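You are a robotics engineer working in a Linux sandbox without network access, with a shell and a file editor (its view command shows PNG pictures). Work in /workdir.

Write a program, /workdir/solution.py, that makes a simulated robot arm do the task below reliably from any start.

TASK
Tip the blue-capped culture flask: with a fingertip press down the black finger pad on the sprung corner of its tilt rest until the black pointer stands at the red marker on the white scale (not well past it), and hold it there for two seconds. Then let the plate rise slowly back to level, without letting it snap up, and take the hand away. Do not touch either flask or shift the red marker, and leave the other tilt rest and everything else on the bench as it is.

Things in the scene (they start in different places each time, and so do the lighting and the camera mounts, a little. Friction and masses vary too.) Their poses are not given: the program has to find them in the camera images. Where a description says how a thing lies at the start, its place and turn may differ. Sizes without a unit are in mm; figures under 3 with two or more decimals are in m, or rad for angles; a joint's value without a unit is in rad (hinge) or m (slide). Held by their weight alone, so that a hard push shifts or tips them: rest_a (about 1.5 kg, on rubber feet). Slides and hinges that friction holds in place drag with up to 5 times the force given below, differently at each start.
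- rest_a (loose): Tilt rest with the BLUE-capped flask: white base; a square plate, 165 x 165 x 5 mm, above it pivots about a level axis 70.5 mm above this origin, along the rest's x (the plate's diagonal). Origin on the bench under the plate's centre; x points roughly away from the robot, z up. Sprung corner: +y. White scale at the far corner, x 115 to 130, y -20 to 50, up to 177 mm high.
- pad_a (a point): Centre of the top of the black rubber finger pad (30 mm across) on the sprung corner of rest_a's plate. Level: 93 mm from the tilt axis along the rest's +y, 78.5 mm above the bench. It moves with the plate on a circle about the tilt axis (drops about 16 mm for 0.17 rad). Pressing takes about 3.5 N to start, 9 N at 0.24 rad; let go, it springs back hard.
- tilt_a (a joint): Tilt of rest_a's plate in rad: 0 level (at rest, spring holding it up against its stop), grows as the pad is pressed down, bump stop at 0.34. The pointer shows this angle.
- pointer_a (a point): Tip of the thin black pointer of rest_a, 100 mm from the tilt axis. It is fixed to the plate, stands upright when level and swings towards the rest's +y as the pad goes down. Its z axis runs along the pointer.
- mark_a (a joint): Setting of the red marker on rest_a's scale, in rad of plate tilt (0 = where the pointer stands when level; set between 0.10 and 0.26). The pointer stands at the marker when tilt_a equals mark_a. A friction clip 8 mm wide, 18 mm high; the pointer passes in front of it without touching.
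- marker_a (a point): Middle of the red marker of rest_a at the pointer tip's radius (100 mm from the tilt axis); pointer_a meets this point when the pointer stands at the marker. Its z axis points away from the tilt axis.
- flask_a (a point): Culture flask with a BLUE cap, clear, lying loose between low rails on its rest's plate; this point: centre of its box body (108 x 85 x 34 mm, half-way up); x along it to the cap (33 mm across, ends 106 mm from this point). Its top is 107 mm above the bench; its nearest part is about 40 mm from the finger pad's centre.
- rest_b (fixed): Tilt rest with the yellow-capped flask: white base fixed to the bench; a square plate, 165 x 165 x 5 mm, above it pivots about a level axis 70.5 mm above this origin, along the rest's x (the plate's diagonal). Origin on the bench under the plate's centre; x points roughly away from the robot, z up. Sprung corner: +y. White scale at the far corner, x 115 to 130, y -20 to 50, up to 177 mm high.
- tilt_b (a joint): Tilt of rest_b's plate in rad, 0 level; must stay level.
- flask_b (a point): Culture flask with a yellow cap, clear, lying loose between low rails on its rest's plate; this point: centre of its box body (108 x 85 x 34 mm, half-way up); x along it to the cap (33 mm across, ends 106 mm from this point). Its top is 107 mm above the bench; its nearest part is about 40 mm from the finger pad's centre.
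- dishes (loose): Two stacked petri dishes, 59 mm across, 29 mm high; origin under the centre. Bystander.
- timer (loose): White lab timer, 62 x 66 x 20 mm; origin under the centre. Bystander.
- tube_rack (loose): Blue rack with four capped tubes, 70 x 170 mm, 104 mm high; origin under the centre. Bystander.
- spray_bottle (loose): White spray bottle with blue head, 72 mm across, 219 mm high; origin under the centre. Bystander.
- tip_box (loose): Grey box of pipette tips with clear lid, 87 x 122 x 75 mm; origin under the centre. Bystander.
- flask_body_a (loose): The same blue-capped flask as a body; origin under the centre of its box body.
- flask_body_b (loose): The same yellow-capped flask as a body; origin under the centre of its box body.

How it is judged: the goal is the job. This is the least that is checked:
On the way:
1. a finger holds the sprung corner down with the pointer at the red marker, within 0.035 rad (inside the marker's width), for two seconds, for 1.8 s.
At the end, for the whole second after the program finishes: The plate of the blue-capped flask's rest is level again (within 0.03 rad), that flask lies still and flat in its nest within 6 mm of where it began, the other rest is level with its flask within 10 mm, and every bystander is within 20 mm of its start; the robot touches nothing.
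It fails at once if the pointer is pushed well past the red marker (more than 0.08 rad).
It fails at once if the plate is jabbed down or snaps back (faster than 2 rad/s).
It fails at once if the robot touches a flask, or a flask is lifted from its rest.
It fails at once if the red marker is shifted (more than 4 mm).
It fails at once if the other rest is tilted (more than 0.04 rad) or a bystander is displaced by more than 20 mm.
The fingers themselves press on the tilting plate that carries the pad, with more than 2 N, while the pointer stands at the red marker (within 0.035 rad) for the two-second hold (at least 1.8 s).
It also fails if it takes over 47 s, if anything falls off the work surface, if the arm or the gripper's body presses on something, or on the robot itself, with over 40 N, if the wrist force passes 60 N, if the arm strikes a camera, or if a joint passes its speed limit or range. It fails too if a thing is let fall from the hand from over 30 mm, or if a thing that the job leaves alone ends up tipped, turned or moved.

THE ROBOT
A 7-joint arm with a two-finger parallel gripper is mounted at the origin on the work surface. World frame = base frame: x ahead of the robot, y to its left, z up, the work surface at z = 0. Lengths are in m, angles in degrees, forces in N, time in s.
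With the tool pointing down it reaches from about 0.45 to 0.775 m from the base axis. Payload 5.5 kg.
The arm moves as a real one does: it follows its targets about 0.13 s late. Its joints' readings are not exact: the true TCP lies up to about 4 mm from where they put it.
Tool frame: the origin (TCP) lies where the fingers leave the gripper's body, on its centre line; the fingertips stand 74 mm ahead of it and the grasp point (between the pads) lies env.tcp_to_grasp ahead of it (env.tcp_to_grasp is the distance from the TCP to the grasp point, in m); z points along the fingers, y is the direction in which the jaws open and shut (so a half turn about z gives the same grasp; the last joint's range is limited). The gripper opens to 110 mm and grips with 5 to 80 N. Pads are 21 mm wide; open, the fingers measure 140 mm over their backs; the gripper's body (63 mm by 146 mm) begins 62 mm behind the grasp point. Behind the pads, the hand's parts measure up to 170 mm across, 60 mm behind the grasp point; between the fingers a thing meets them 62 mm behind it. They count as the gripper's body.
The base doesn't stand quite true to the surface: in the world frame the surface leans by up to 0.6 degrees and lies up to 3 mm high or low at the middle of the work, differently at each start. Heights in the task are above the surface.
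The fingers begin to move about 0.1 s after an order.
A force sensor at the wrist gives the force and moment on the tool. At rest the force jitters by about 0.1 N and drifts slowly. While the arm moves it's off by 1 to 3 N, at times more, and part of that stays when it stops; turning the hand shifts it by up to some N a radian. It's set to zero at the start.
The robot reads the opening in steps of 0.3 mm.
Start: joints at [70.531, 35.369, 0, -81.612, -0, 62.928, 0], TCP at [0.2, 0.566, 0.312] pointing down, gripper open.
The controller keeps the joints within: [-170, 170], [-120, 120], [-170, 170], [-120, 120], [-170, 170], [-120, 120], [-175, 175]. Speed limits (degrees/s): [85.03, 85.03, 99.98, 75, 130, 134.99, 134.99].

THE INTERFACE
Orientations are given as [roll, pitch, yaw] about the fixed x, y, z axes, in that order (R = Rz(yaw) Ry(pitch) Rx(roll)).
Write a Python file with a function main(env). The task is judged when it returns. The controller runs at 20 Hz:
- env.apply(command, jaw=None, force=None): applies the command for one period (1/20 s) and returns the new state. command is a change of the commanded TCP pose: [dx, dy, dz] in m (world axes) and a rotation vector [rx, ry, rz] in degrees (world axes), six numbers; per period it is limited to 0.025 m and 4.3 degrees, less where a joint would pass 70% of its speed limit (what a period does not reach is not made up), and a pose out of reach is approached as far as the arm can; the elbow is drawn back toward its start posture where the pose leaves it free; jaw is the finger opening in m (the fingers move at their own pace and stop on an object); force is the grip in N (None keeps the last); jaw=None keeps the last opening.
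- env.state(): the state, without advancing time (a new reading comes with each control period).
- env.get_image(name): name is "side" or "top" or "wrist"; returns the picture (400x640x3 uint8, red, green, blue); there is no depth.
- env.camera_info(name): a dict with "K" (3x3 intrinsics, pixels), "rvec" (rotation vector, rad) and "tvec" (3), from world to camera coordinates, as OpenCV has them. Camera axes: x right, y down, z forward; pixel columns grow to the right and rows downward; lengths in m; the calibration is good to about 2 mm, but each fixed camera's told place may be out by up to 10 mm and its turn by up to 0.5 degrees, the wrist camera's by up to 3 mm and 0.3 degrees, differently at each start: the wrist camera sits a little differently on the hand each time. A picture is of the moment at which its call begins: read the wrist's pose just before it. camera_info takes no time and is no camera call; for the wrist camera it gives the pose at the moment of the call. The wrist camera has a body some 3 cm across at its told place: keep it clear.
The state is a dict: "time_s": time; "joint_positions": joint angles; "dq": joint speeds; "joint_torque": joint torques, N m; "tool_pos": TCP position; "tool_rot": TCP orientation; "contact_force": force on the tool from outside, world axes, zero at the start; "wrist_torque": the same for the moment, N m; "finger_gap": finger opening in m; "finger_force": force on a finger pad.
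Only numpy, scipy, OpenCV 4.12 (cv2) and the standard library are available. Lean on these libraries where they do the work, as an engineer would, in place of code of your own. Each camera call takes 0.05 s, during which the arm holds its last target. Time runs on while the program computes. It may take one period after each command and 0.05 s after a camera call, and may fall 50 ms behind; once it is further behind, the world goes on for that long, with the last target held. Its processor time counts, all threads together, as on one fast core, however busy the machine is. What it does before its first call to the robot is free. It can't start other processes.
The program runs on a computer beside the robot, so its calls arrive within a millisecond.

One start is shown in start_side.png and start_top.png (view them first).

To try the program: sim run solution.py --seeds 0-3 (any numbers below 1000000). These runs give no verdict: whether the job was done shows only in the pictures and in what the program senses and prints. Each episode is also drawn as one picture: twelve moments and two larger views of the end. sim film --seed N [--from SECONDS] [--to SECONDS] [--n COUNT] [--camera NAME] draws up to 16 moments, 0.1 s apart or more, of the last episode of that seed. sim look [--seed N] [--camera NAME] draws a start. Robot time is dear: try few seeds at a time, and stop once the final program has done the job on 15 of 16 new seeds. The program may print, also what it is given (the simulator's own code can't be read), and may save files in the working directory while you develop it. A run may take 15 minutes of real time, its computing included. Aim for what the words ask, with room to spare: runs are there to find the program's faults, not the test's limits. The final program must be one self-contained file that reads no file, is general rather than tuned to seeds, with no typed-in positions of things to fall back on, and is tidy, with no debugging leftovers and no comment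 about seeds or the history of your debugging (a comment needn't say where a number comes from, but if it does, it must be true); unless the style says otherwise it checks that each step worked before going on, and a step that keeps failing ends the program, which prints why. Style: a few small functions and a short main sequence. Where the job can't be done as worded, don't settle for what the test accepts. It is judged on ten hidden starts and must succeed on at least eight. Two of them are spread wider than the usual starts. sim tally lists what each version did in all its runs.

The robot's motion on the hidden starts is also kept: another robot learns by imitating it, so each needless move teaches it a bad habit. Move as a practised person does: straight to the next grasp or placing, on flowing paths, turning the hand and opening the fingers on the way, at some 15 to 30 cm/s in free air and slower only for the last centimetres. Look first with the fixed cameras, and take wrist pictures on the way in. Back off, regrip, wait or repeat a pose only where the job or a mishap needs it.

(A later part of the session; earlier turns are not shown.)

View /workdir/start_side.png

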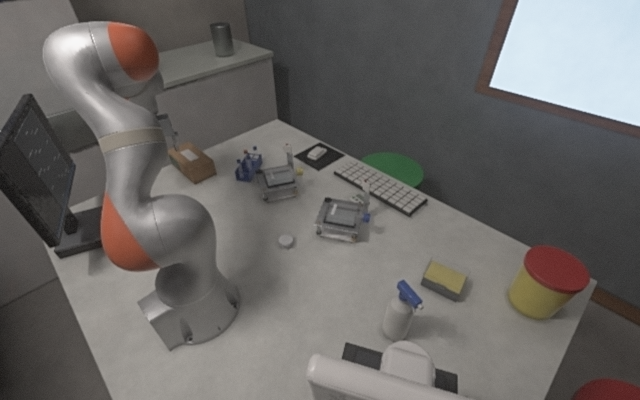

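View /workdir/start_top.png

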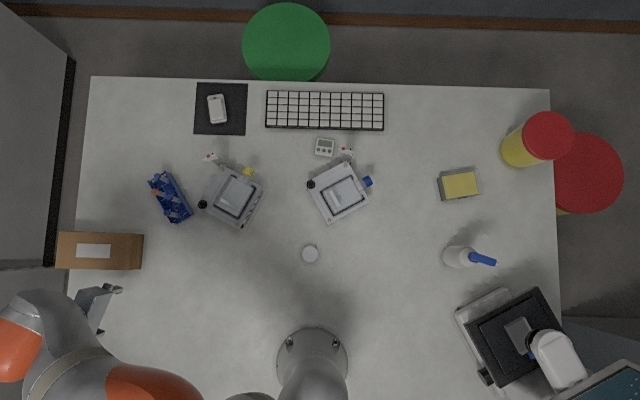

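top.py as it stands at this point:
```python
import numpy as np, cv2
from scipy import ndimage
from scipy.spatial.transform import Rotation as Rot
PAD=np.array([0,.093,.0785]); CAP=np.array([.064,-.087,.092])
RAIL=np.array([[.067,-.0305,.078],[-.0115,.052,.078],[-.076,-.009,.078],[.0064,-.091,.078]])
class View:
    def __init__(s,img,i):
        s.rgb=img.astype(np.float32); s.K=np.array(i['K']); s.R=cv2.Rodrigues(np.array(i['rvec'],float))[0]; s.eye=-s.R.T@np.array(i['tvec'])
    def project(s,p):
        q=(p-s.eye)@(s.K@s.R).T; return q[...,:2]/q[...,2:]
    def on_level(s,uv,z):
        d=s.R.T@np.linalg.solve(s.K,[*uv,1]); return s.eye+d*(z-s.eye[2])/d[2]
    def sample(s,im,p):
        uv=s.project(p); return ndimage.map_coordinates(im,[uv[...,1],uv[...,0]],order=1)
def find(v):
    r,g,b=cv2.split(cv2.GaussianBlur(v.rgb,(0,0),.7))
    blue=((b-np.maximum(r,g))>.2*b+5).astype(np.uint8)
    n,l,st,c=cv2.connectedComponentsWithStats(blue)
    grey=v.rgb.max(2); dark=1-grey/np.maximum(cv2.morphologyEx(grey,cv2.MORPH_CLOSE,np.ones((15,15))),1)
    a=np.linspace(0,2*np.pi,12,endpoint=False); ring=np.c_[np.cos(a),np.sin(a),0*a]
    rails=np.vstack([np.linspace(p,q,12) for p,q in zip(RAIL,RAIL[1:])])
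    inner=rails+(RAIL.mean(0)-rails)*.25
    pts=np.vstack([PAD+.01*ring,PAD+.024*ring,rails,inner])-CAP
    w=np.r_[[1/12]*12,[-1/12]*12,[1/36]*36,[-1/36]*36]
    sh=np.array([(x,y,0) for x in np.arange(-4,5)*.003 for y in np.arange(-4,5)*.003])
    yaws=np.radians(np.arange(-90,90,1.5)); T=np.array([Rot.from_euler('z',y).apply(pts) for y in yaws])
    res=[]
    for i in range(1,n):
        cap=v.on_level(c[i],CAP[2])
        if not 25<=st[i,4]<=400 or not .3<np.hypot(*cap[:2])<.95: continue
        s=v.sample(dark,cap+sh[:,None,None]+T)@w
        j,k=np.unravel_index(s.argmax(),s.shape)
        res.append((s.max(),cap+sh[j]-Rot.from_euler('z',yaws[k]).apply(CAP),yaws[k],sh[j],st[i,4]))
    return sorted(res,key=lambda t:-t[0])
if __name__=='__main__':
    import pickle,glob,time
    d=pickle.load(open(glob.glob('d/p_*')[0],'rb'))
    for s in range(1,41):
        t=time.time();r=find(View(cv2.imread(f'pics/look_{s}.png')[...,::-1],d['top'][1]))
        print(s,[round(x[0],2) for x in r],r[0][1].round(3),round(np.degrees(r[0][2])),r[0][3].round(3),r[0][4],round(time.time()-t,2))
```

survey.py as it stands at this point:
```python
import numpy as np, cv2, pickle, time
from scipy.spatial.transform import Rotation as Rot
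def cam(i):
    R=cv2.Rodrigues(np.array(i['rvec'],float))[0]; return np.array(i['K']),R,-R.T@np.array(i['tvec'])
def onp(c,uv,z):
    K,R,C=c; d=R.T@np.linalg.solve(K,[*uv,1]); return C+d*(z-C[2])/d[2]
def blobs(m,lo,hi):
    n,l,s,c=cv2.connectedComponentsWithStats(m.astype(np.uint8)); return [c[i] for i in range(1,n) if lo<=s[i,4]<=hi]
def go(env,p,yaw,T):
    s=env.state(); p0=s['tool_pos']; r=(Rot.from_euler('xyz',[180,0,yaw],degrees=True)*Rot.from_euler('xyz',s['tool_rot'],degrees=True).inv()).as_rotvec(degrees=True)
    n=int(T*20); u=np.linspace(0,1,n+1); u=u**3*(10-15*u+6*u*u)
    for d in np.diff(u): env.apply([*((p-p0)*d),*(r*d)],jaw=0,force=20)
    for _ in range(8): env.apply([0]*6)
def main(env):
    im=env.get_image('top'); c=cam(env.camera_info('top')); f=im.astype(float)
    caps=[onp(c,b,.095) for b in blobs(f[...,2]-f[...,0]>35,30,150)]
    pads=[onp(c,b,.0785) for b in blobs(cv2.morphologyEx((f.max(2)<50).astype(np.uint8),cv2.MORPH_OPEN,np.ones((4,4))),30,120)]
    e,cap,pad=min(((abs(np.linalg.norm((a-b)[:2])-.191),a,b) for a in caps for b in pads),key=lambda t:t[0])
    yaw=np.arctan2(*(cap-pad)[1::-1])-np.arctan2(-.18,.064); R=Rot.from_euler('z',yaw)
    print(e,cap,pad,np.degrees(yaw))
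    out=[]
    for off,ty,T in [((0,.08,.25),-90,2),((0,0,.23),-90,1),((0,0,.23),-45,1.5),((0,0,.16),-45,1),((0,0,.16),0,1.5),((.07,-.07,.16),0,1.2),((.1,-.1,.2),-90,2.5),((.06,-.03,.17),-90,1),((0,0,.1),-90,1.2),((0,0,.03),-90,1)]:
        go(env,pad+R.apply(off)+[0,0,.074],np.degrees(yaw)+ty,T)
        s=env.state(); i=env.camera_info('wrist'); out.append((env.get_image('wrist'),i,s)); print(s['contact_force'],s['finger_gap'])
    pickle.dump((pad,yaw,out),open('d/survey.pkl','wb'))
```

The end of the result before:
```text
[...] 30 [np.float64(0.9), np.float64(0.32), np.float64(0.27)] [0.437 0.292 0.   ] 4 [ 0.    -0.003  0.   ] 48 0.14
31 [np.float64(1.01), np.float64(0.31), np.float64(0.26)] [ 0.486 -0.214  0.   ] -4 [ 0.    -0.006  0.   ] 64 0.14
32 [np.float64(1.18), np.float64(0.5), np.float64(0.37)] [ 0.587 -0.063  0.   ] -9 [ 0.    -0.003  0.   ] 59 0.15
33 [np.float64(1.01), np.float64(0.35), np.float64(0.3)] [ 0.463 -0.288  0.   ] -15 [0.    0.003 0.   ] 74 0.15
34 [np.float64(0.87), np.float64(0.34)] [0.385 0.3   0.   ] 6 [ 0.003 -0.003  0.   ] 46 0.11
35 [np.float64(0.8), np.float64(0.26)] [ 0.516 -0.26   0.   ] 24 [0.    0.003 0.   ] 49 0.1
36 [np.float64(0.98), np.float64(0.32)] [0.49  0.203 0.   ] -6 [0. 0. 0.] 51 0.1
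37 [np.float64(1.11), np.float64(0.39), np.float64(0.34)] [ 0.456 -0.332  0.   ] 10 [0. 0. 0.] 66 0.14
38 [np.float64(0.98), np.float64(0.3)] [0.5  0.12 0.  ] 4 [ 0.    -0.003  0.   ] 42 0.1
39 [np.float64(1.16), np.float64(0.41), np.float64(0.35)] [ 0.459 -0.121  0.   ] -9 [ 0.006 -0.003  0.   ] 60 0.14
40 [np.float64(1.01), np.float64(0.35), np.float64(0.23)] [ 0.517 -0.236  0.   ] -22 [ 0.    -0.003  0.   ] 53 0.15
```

```bash
cd /workdir; python3 -c "
import cv2,numpy as np
a=cv2.imread('pics/look_20.png')[170:290,350:510];b=cv2.imread('pics/look_21.png')[170:290,160:320]
cv2.imwrite('d/z.png',cv2.resize(np.hstack([a,b]),None,fx=5,fy=5,interpolation=cv2.INTER_NEAREST))
print(a[44,66:78].tolist()); print(b[56,104:114].tolist())
"
```

View /workdir/d/z.png

```text
[[111, 87, 81], [112, 84, 77], [112, 82, 74], [116, 85, 77], [110, 81, 74], [105, 80, 74], [94, 76, 72], [109, 99, 97], [140, 137, 136], [134, 135, 135], [130, 134, 134], [124, 129, 130]]
[[83, 64, 58], [91, 67, 59], [94, 67, 59], [93, 65, 57], [94, 68, 60], [90, 67, 61], [75, 57, 52], [88, 76, 73], [124, 119, 116], [132, 131, 130]]
```

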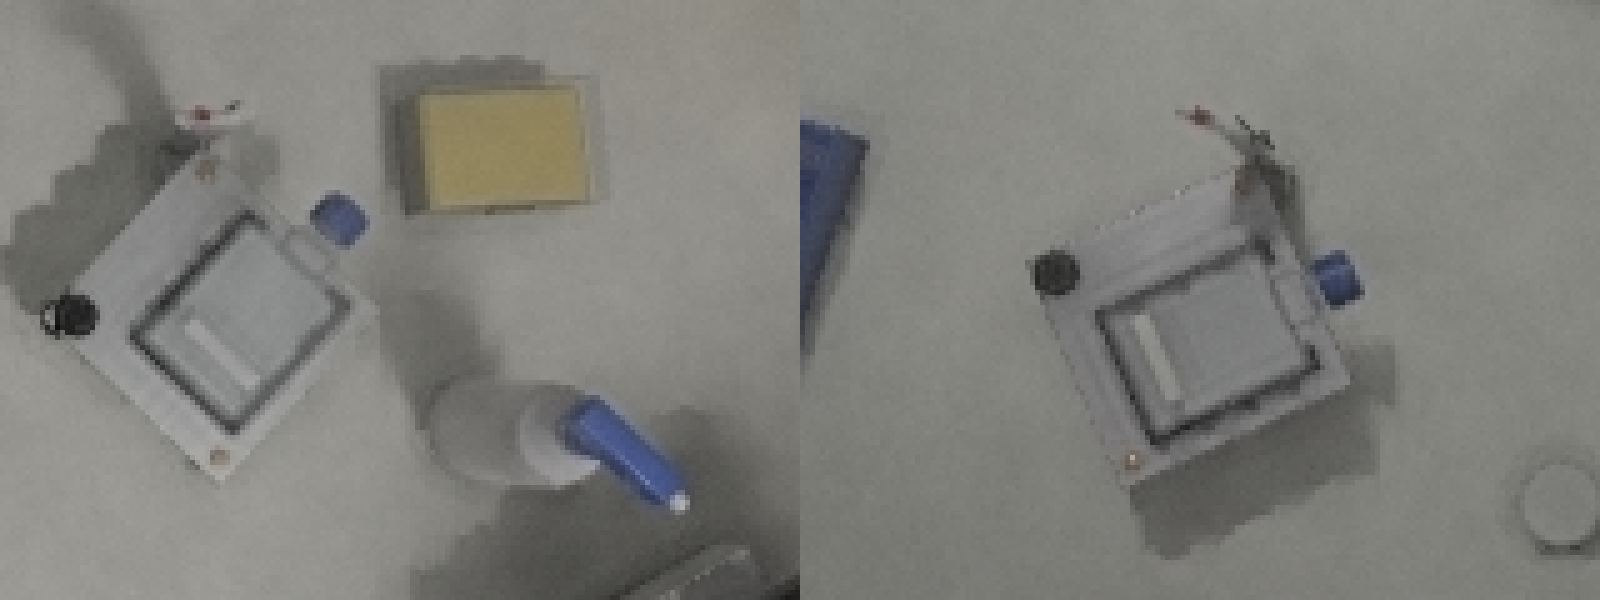

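```bash
cd /workdir; python3 - <<'E'
s=open('top.py').read()
a=s.index("    r,g,b=cv2.split"); b=s.index("    grey=")
s=s[:a]+'''    blue=v.rgb[...,2]-v.rgb[...,:2].mean(2)
    spot=cv2.GaussianBlur(blue,(0,0),3)-cv2.GaussianBlur(blue,(0,0),8)
    c=np.argwhere((spot==ndimage.maximum_filter(spot,9))&(spot>6))[:,::-1]; n=len(c)
'''+s[b:]
s=s.replace("range(1,n)","range(n)").replace("not 25<=st[i,4]<=400 or ","").replace("st[i,4]","spot[c[i][1],c[i][0]]").replace("CAP=np.array([.064,-.087","CAP=np.array([.064,-.084").replace("np.arange(-4,5)*.003","np.arange(-3,4)*.003").replace("-90,90,1.5","-75,75,1.5").replace("round(x[0],2)","round(float(x[0]),2)")
open('top.py','w').write(s)
s=open('survey.py').read()
a=s.index("    im=env.get"); b=s.index("    out=[]")
s=open('top.py').read().split("if __name__")[0]+s[:a]+'''    r=find(View(env.get_image('top'),env.camera_info('top')))[0]; yaw=r[2]; R=Rot.from_euler('z',yaw); pad=r[1]+R.apply(PAD); print(r)
    assert r[0]>.7
'''+s[b:]
open('survey.py','w').write(s)
E
python3 top.py; sim run survey.py --seeds 0; python3 -c "
import cv2,numpy as np,pickle
p,y,o=pickle.load(open('d/survey.pkl','rb'))
im=[a[0][...,::-1] for a in o]
cv2.imwrite('d/m.png',np.vstack([np.hstack(im[i:i+2]) for i in range(0,10,2)]))
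"
```

View /workdir/d/m.png

```text
1 [1.14, 0.47, 0.46, 0.42, 0.33, 0.33, 0.32, 0.32, 0.26, 0.26, 0.22, 0.22, 0.21, 0.19, 0.17, 0.16, 0.15, 0.14, 0.14, 0.14, 0.14, 0.12, 0.12, 0.08, 0.07, 0.06, 0.02] [ 0.463 -0.142  0.   ] 22 [ 0.    -0.003  0.   ] 21.992294 0.68
2 [1.14, 0.51, 0.49, 0.45, 0.37, 0.35, 0.3, 0.29, 0.29, 0.29, 0.24, 0.23, 0.23, 0.22, 0.2, 0.17, 0.15, 0.14, 0.11, 0.1, 0.1, 0.08, 0.07, 0.07, 0.06] [0.452 0.086 0.   ] -22 [0.003 0.    0.   ] 20.891323 0.6
3 [1.0, 0.57, 0.39, 0.39, 0.35, 0.32, 0.3, 0.23, 0.22, 0.18, 0.16, 0.15, 0.15, 0.13, 0.12, 0.12, 0.11, 0.11, 0.1, 0.08, 0.08, 0.07, 0.06, 0.05, 0.04] [ 0.48  -0.245  0.   ] 2 [-0.003  0.     0.   ] 21.119917 0.62
4 [1.0, 0.58, 0.5, 0.37, 0.3, 0.29, 0.28, 0.25, 0.22, 0.19, 0.18, 0.17, 0.17, 0.16, 0.15, 0.11, 0.1, 0.08, 0.06, 0.04] [0.563 0.142 0.   ] -24 [ 0.    -0.003  0.   ] 21.842356 0.5
5 [1.14, 0.42, 0.4, 0.36, 0.33, 0.33, 0.32, 0.29, 0.28, 0.27, 0.19, 0.18, 0.16, 0.15, 0.14, 0.14, 0.12, 0.12, 0.12, 0.11, 0.08, 0.06, 0.05] [ 0.455 -0.15   0.   ] -12 [0. 0. 0.] 26.192352 0.52
6 [0.85, 0.49, 0.35, 0.27, 0.25, 0.23, 0.21, 0.2, 0.19, 0.16, 0.15, 0.15, 0.13, 0.13, 0.1, 0.09, 0.09, 0.09, 0.07, 0.06, 0.05] [0.428 0.234 0.   ] -9 [0. 0. 0.] 14.508728 0.47
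7 [1.16, 0.57, 0.31, 0.29, 0.29, 0.27, 0.27, 0.27, 0.19, 0.18, 0.16, 0.15, 0.15, 0.14, 0.14, 0.1, 0.1, 0.09, 0.08, 0.06, 0.06, 0.03] [ 0.547 -0.141  0.   ] -16 [-0.003  0.     0.   ] 23.08913 0.47
8 [1.03, 0.41, 0.4, 0.38, 0.36, 0.33, 0.27, 0.26, 0.14, 0.14, 0.14, 0.12, 0.11, 0.11, 0.1, 0.1, 0.09, 0.07, 0.05] [0.505 0.257 0.   ] 12 [0.    0.003 0.   ] 20.925272 0.41
9 [1.09, 0.53, 0.34, 0.32, 0.32, 0.31, 0.31, 0.27, 0.27, 0.22, 0.21, 0.21, 0.19, 0.18, 0.15, 0.15, 0.14, 0.12, 0.12, 0.09, 0.07, 0.05, 0.04, 0.02] [ 0.467 -0.071  0.   ] 15 [0.003 0.    0.   ] 25.013638 0.5
10 [0.92, 0.39, 0.35, 0.33, 0.29, 0.28, 0.25, 0.24, 0.21, 0.21, 0.21, 0.2, 0.2, 0.19, 0.18, 0.18, 0.17, 0.13, 0.12, 0.12, 0.08, 0.04] [0.615 0.157 0.   ] -21 [0. 0. 0.] 19.852173 0.48
11 [0.92, 0.49, 0.38, 0.38, 0.35, 0.31, 0.22, 0.2, 0.16, 0.15, 0.14, 0.13, 0.13, 0.12, 0.1, 0.09, 0.06, 0.06, 0.01] [0.489 0.215 0.   ] -24 [ 0.006 -0.006  0.   ] 27.975624 0.42
12 [1.07, 0.44, 0.41, 0.38, 0.36, 0.29, 0.28, 0.25, 0.21, 0.2, 0.1, 0.1, 0.1, 0.1, 0.09, 0.09, 0.06, 0.06, 0.04, 0.04, 0.04] [ 0.548 -0.183  0.   ] -18 [0.003 0.003 0.   ] 25.226278 0.45
13 [1.0, 0.43, 0.3, 0.29, 0.27, 0.25, 0.19, 0.18, 0.16, 0.13, 0.12, 0.11, 0.11, 0.11, 0.1, 0.09, 0.08, 0.05] [ 0.558 -0.161  0.   ] -12 [0.003 0.    0.   ] 19.666952 0.39
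14 [1.06, 0.54, 0.43, 0.42, 0.37, 0.35, 0.33, 0.33, 0.32, 0.32, 0.3, 0.3, 0.27, 0.23, 0.18, 0.18, 0.16, 0.14, 0.1, 0.08, 0.07, 0.06, 0.06, 0.03, 0.02] [ 0.504 -0.3    0.   ] 16 [0.    0.006 0.   ] 28.9373 0.54
15 [0.95, 0.39, 0.31, 0.3, 0.28, 0.26, 0.25, 0.25, 0.15, 0.15, 0.14, 0.1, 0.1, 0.09, 0.07, 0.06, 0.06, 0.05, 0.05, 0.04, 0.04, 0.03] [0.489 0.235 0.   ] -24 [ 0.006 -0.003  0.   ] 19.936462 0.48
16 [0.98, 0.61, 0.38, 0.35, 0.32, 0.27, 0.27, 0.26, 0.23, 0.2, 0.2, 0.13, 0.11, 0.11, 0.1, 0.08, 0.08, 0.08, 0.07, 0.06, 0.03] [ 0.513 -0.319  0.   ] -7 [0.    0.003 0.   ] 26.634624 0.46
17 [0.98, 0.32, 0.31, 0.26, 0.21, 0.21, 0.19, 0.15, 0.13, 0.13, 0.13, 0.13, 0.1, 0.08, 0.07, 0.05, 0.05, 0.03] [0.479 0.097 0.   ] -9 [ 0.    -0.003  0.   ] 18.062645 0.4
18 [1.09, 0.5, 0.49, 0.34, 0.34, 0.31, 0.31, 0.28, 0.24, 0.22, 0.22, 0.2, 0.17, 0.16, 0.13, 0.1, 0.1, 0.09, 0.09, 0.08, 0.06] [ 0.544 -0.285  0.   ] -24 [0.003 0.003 0.   ] 32.12331 0.47
19 [0.95, 0.42, 0.41, 0.39, 0.33, 0.32, 0.3, 0.28, 0.27, 0.23, 0.22, 0.09, 0.09, 0.08, 0.07, 0.07, 0.07, 0.06, 0.04] [ 0.416 -0.281  0.   ] -24 [0.    0.003 0.   ] 21.999155 0.42
20 [0.97, 0.48, 0.37, 0.26, 0.2, 0.18, 0.18, 0.16, 0.16, 0.13, 0.1, 0.07] [ 0.452 -0.256  0.   ] 2 [0.009 0.003 0.   ] 17.170246 0.28
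21 [0.91, 0.44, 0.39, 0.37, 0.34, 0.32, 0.3, 0.3, 0.26, 0.23, 0.21, 0.21, 0.19, 0.19, 0.17, 0.17, 0.15, 0.14, 0.13, 0.08, 0.08, 0.06, 0.06, 0.03] [0.449 0.259 0.   ] -21 [0.    0.003 0.   ] 15.608388 0.52
22 [1.03, 0.58, 0.44, 0.33, 0.31, 0.28, 0.23, 0.22, 0.22, 0.22, 0.17, 0.16, 0.15, 0.13, 0.12, 0.11, 0.08, 0.07, 0.07, 0.06, 0.02] [ 0.567 -0.187  0.   ] 7 [-0.006  0.003  0.   ] 24.127384 0.46
23 [1.13, 0.44, 0.41, 0.38, 0.33, 0.32, 0.26, 0.21, 0.2, 0.2, 0.18, 0.12, 0.11, 0.1, 0.09, 0.08, 0.07, 0.06, 0.06, 0.06, 0.04, 0.04, 0.04] [0.58  0.161 0.   ] -22 [0.003 0.    0.   ] 24.785378 0.51
24 [0.79, 0.57, 0.51, 0.44, 0.42, 0.35, 0.29, 0.28, 0.22, 0.22, 0.22, 0.21, 0.2, 0.2, 0.19, 0.19, 0.18, 0.17, 0.17, 0.16, 0.15, 0.15, 0.13, 0.09, 0.07, 0.05] [ 0.496 -0.319  0.   ] -3 [-0.003  0.     0.   ] 26.47114 0.6
25 [0.86, 0.38, 0.3, 0.27, 0.25, 0.25, 0.23, 0.21, 0.21, 0.19, 0.16, 0.15, 0.12, 0.11, 0.11, 0.1, 0.08, 0.08, 0.07, 0.07, 0.05, 0.04, 0.03] [0.445 0.151 0.   ] -7 [ 0.    -0.003  0.   ] 17.108887 0.55
26 [1.02, 0.46, 0.39, 0.3, 0.29, 0.26, 0.26, 0.22, 0.22, 0.2, 0.19, 0.18, 0.15, 0.11, 0.11, 0.1, 0.1, 0.09, 0.07, 0.04] [0.496 0.161 0.   ] 7 [0. 0. 0.] 17.563375 0.48
27 [1.04, 0.49, 0.49, 0.44, 0.44, 0.36, 0.35, 0.32, 0.3, 0.27, 0.19, 0.15, 0.14, 0.13, 0.1, 0.09, 0.07, 0.05, 0.04, 0.02] [ 0.531 -0.284  0.   ] -10 [0.003 0.003 0.   ] 26.845058 0.47
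28 [1.18, 0.53, 0.34, 0.31, 0.29, 0.29, 0.26, 0.26, 0.23, 0.23, 0.21, 0.21, 0.12, 0.11, 0.11, 0.11, 0.08, 0.08, 0.08, 0.08, 0.08, 0.06, 0.04, 0.03, 0.02] [0.589 0.14  0.   ] -26 [ 0.    -0.003  0.   ] 23.107681 0.56
29 [1.22, 0.59, 0.44, 0.3, 0.3, 0.29, 0.29, 0.27, 0.25, 0.25, 0.23, 0.21, 0.19, 0.18, 0.17, 0.15, 0.14, 0.13, 0.13, 0.1, 0.07, 0.06, 0.05] [0.568 0.098 0.   ] -12 [0. 0. 0.] 20.111252 0.53
30 [0.9, 0.51, 0.35, 0.34, 0.32, 0.32, 0.3, 0.28, 0.27, 0.26, 0.24, 0.15, 0.12, 0.11, 0.1, 0.09, 0.08, 0.08, 0.06, 0.03, 0.03] [0.435 0.293 0.   ] 4 [-0.003  0.     0.   ] 18.067213 0.48
31 [1.01, 0.44, 0.29, 0.27, 0.23, 0.22, 0.2, 0.19, 0.18, 0.18, 0.18, 0.17, 0.09, 0.09, 0.05, 0.05, 0.04, 0.04, 0.04] [ 0.489 -0.213  0.   ] -3 [0.006 0.    0.   ] 29.99717 0.42
32 [1.22, 0.8, 0.6, 0.42, 0.41, 0.37, 0.36, 0.33, 0.33, 0.32, 0.29, 0.29, 0.21, 0.2, 0.18, 0.17, 0.16, 0.15, 0.11, 0.09, 0.08, 0.08, 0.06, 0.06, 0.06, 0.04] [ 0.586 -0.062  0.   ] -9 [-0.003  0.     0.   ] 22.542778 0.59
33 [0.99, 0.55, 0.32, 0.31, 0.31, 0.3, 0.23, 0.21, 0.2, 0.2, 0.2, 0.19, 0.19, 0.18, 0.18, 0.17, 0.15, 0.14, 0.1, 0.09, 0.09, 0.04, 0.03] [ 0.462 -0.29   0.   ] -15 [0.    0.006 0.   ] 29.356926 0.54
34 [0.87, 0.33, 0.33, 0.31, 0.29, 0.29, 0.29, 0.27, 0.19, 0.12, 0.11, 0.11, 0.11, 0.1, 0.09, 0.07, 0.06, 0.05, 0.05, 0.03, 0.03, 0.02] [0.387 0.3   0.   ] 6 [0.003 0.    0.   ] 19.41495 0.52
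35 [0.82, 0.36, 0.27, 0.26, 0.24, 0.2, 0.19, 0.18, 0.18, 0.16, 0.15, 0.12, 0.11, 0.1, 0.08, 0.05, 0.05] [ 0.516 -0.26   0.   ] 22 [-0.003  0.003  0.   ] 20.403362 0.42
36 [0.98, 0.41, 0.38, 0.37, 0.35, 0.33, 0.29, 0.29, 0.29, 0.28, 0.18, 0.14, 0.13, 0.11, 0.11, 0.1, 0.09, 0.09, 0.09, 0.06, 0.06, 0.05, 0.03, 0.03] [0.488 0.204 0.   ] -7 [-0.003  0.003  0.   ] 17.831842 0.55
37 [1.11, 0.48, 0.41, 0.37, 0.34, 0.31, 0.31, 0.31, 0.26, 0.25, 0.24, 0.23, 0.22, 0.22, 0.21, 0.21, 0.2, 0.19, 0.16, 0.1, 0.1, 0.09, 0.09, 0.06, 0.04] [ 0.457 -0.331  0.   ] 10 [0.    0.003 0.   ] 27.655985 0.62
38 [0.98, 0.44, 0.39, 0.31, 0.3, 0.27, 0.27, 0.26, 0.25, 0.23, 0.19, 0.18, 0.15, 0.14, 0.1, 0.1, 0.1, 0.1, 0.09, 0.06, 0.06, 0.06, 0.05, 0.05, 0.04, 0.03] [0.5   0.121 0.   ] 4 [0.    0.003 0.   ] 19.74996 0.62
39 [1.16, 0.47, 0.47, 0.42, 0.35, 0.33, 0.33, 0.3, 0.15, 0.14, 0.12, 0.1, 0.1, 0.09, 0.09, 0.08, 0.08, 0.07, 0.07, 0.06, 0.06, 0.03, 0.03, 0.02] [ 0.456 -0.119  0.   ] -10 [0. 0. 0.] 23.879877 0.55
40 [1.0, 0.43, 0.35, 0.3, 0.26, 0.2, 0.2, 0.2, 0.19, 0.16, 0.16, 0.15, 0.14, 0.14, 0.13, 0.12, 0.11, 0.08, 0.07] [ 0.519 -0.234  0.   ] -22 [0.003 0.    0.   ] 20.468523 0.44
seed 0: ran (20.44 s, 0.69 s of it while the program computed)
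  peaks (forces smoothed over 0.04 s; joint_speed as a share of its limit): {'wrist_N': 1.53, 'joint_speed': 0.7}
  printed:
    (np.float64(1.0794543107719314), array([5.39098791e-01, 2.72687877e-01, 8.32667268e-17]), np.float64(-0.47123889803846897), array([ 0.   , -0.003,  0.   ]), np.float32(27.907242))
    [ 1.00016235 -0.1489096  -0.08554337] 0.000334
    [ 1.17391024 -0.06785005 -0.19755475] 0.000334
    [-5.12702885 -0.49935277 -0.0980442 ] 0.000334
    [-5.10647942 -0.64728414 -0.03804379] 0.000334
    [-9.21482155e+00 -5.47416762e+00 -6.25707322e-03] 0.000334
    [-9.41653346 -5.29190465  0.01745572] 0.000334
    [ 0.95917741 -0.14561899 -0.09105695] 0.000334
    [ 1.05586326 -0.22983093  0.03154318] 0.000334
    [ 1.08929431 -0.43753681  0.02609034] 0.000334
    [ 0.97685891 -0.31294194 -0.02880796] 0.000334
seed 0 drawn, picture: /workdir/pics/film_3_0.png
1 run
```

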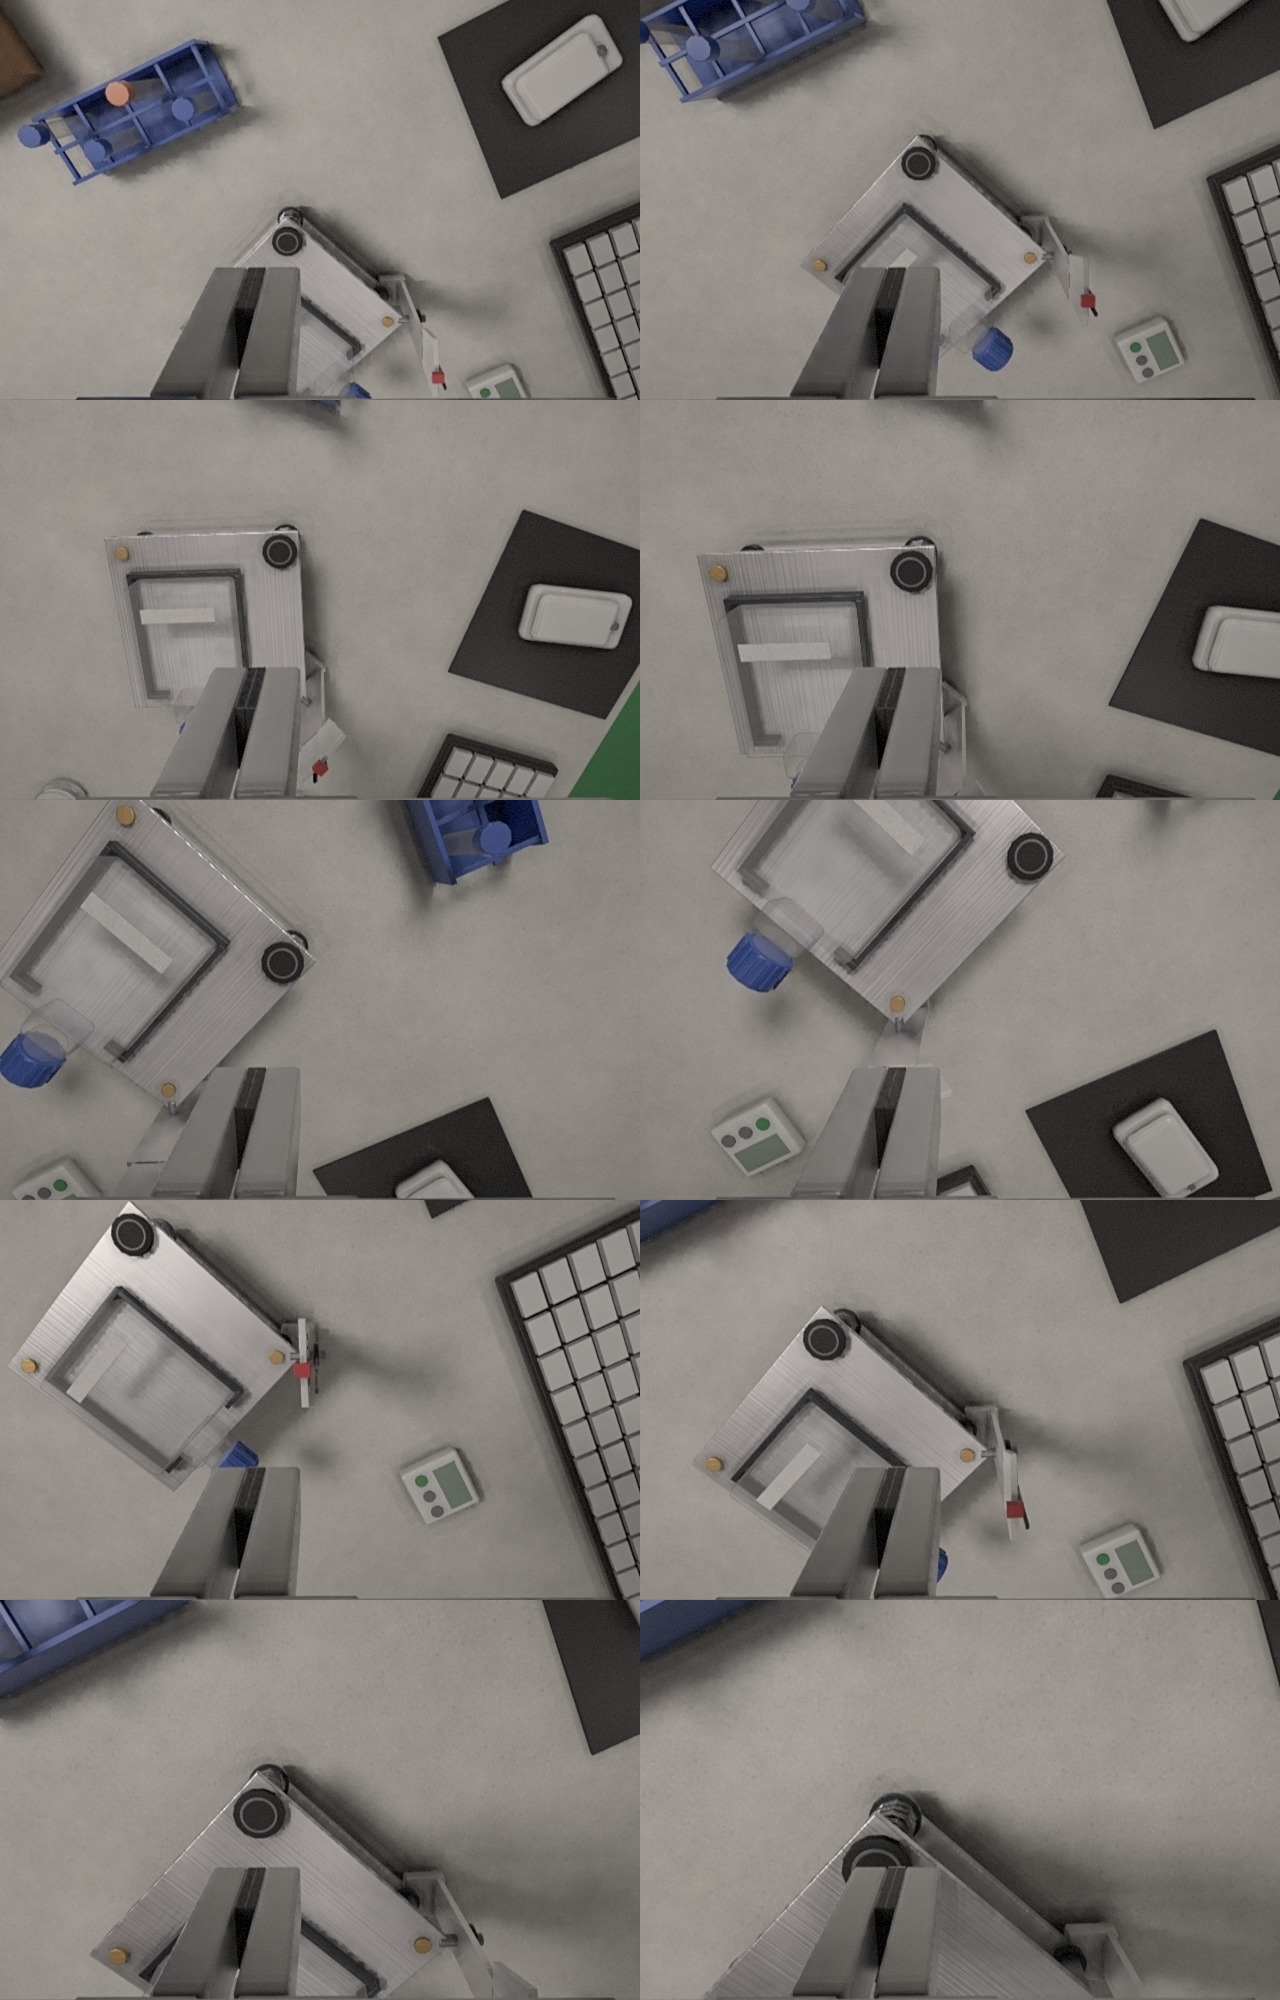

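```bash
cd /workdir; python3 -c "
import cv2,numpy as np,pickle
p,y,o=pickle.load(open('d/survey.pkl','rb'))
c={0:(430,350),1:(440,285),2:(322,350),6:(305,165),7:(375,290),9:(450,350)}
im=[cv2.resize(o[k][0][v-50:v+50,u-40:u+40,::-1],None,fx=7,fy=7,interpolation=cv2.INTER_CUBIC) for k,(u,v) in c.items()]
cv2.imwrite('d/m.png',np.vstack([np.hstack(im[:3]),np.hstack(im[3:])]))
"
```

View /workdir/d/m.png

View /workdir/pics/film_3_0.png

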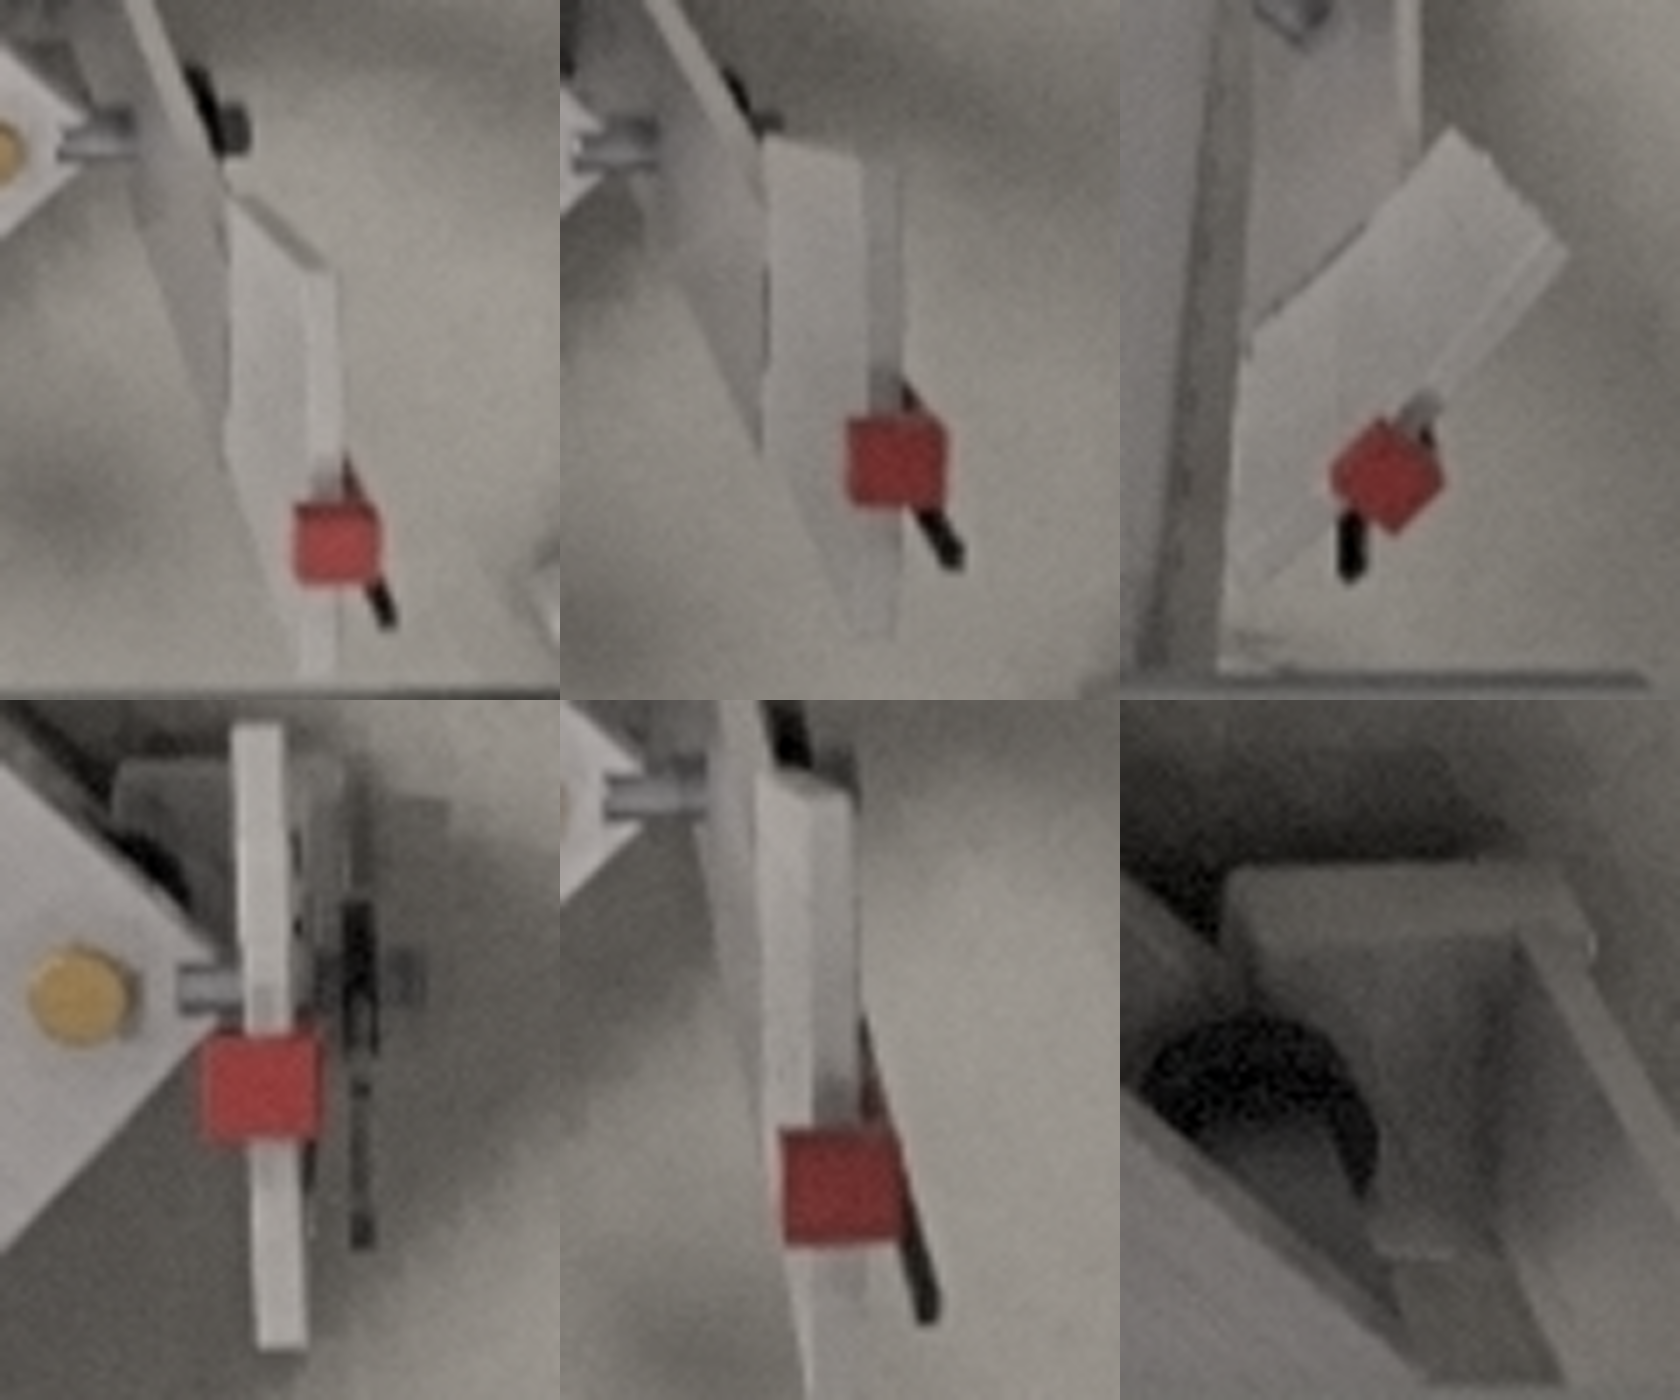

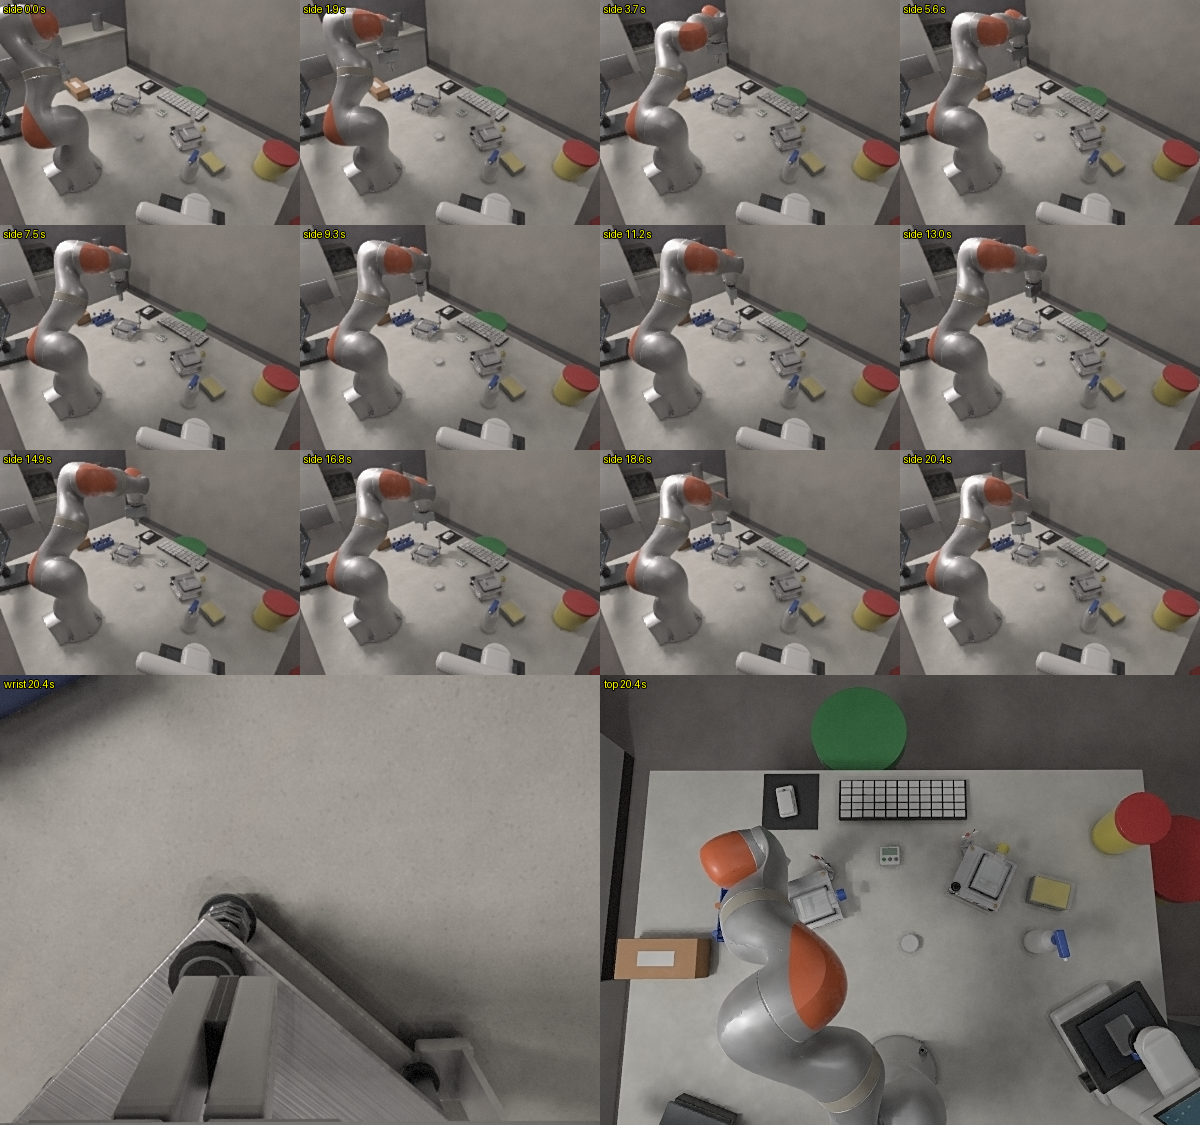

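```bash
cd /workdir; cat > tri.py <<'E'
from top import *
import pickle
from scipy.optimize import least_squares
pad,yaw,o=pickle.load(open('d/survey.pkl','rb'))
V=[View(a[0],a[1]) for a in o]
man={'pad':{0:(287,241),1:(278,163),2:(280,151),3:(271,171),4:(282,162),5:(390,57),6:(132,35),7:(184,138),8:(259,214)},
'far':{0:(387,321),1:(390,257),4:(168,290),5:(257,203),6:(276,157),7:(326,255),8:(423,345)},
'near':{1:(179,265),2:(121,153),3:(78,172),4:(125,15),6:(29,165),7:(73,264),8:(117,355)},
'mark':{0:(438,378),1:(448,301),2:(320,368),6:(302,170),7:(375,309)},
'cap':{1:(353,349),4:(32,260),5:(120,161)}}
def cen(m,uv,r,k=3):
    u,v=uv; sub=np.zeros_like(m); sub[max(v-r,0):v+r,max(u-r,0):u+r]=m[max(v-r,0):v+r,max(u-r,0):u+r]
    sub=cv2.morphologyEx((sub>.5*np.percentile(sub[sub>0],95)).astype(np.uint8),cv2.MORPH_OPEN,np.ones((k,k))); return np.argwhere(sub).mean(0)[::-1]
obs=[]
for n,d in man.items():
  for k,uv in d.items():
    f=V[k].rgb
    if n=='pad':
        c=V[k].on_level(uv,.0785); g=np.arange(-12,13)*.00015; a=np.linspace(0,6.28,40); ring=np.c_[np.cos(a),np.sin(a),0*a]
        S=np.array([(x,y,0) for x in g for y in g]); best=max(((V[k].sample(f[...,1],c+S[:,None]+r*ring).mean(1),r) for r in np.arange(.007,.011,.00025)),key=lambda t:t[0].max())
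        p=V[k].project(c+S[best[0].argmax()]); print(best[1],end=' ')
    elif n=='mark': p=cen((f[...,0]-f[...,1])/(f[...,0]+10),uv,16,5)
    elif n=='cap': p=cen((f[...,2]-f[...,0])/(f[...,2]+10),uv,45)
    else: p=cen((f[...,0]-f[...,2])/(f[...,0]+10),uv,14)
    obs.append((n,k,p))
z=lambda u,v,x,y:np.array([u-40+(x+.5)/7-.5,v-50+(y+.5)/7-.5])
obs+=[('tip',0,z(430,350,388,624)),('tip',1,z(440,285,954-560,562)),('tip',2,z(322,350,1351-1120,572)),('tip',6,z(305,165,362,1238-700)),('tip',7,z(375,290,929-560,1316-700))]
names=['pad','far','near','mark','tip','cap']
def res(x):
    P=dict(zip(names,x[6:].reshape(-1,3))); r=[]
    for n,k,p in obs:
        v=V[k]; q=v.K@(Rot.from_rotvec(x[:3]).apply(v.R@(P[n]-v.eye))+x[3:6]); r+=list((q[:2]/q[2]-p)*(.2 if n=='cap' else 1))
    return np.r_[r,x[:3]/.01,x[3:6]/.005]
x=least_squares(res,np.r_[np.zeros(6),np.tile(pad,6)]).x
print(x[:6],np.round(res(x),1))
P=dict(zip(names,x[6:].reshape(-1,3))); c=(P['far']+P['near'])/2; ex=P['far']-P['near']; ex/=np.linalg.norm(ex); ey=np.cross([0,0,1],ex); ey/=np.linalg.norm(ey); R=np.array([ex,ey,np.cross(ex,ey)])
print(c,ex,pad,yaw,np.arctan2(ex[1],ex[0]))
for n in names: print(n,np.round(R@(P[n]-c)*1000+[0,0,78.5-1000*(R@(P['pad']-c))[2]],2))
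v=V[9]; s=o[9][2]; T=Rot.from_euler('xyz',s['tool_rot'],degrees=True)
for uv in [(214,267.5),(299,267.5),(256,267.5)]: print(T.inv().apply(v.on_level(uv,s['tool_pos'][2]-.074)-s['tool_pos']))
E
python3 tri.py
```

```text
0.010000000000000002 0.010000000000000002 0.010000000000000002 0.010000000000000002 0.010000000000000002 0.010000000000000002 0.010000000000000002 0.010000000000000002 0.010000000000000002 [-0.00065124 -0.00944597  0.00561391  0.00388554  0.00120909  0.00040458] [-0.  -0.5  0.2  0.1  0.1  0.4  0.1  0.1  0.  -0.  -0.2 -0.2 -0.1  0.
 -0.1 -0.2 -0.1  0.1  0.2 -0.2  0.3 -0.   0.   0.3 -0.  -0.4 -0.2  0.2
 -0.  -0.   0.1 -0.   0.1 -0.2  0.1  0.2 -0.1 -0.1  0.1 -0.1  0.2  0.
 -0.  -0.1 -0.1  0.2 -0.1 -0.1  0.3  0.3  0.3  0.   0.2  0.2 -0.5 -0.1
 -0.   0.3  0.2 -0.1 -0.   0.  -0.1 -0.4  0.1  0.3 -0.1  0.7  0.   0.
 -0.2 -0.4 -0.1 -0.9  0.6  0.8  0.2  0.1]
[0.52947054 0.27363289 0.08020631] [ 0.90871677 -0.41738243 -0.00507308] [0.58131991 0.35555148 0.0785    ] -0.47123889803846897 -0.43056885293316705
pad [-5.00e-02  9.30e+01  7.85e+01]
far [96.93  0.   72.94]
near [-96.93   0.    72.94]
mark [120.91  12.24 171.71]
tip [128.33  -1.37 168.77]
cap [ 61.47 -85.    94.72]
[-0.00861852  0.01334743  0.074     ]
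[-0.00861529 -0.0162106   0.07400002]
[-0.00861693 -0.00125714  0.07400001]
```

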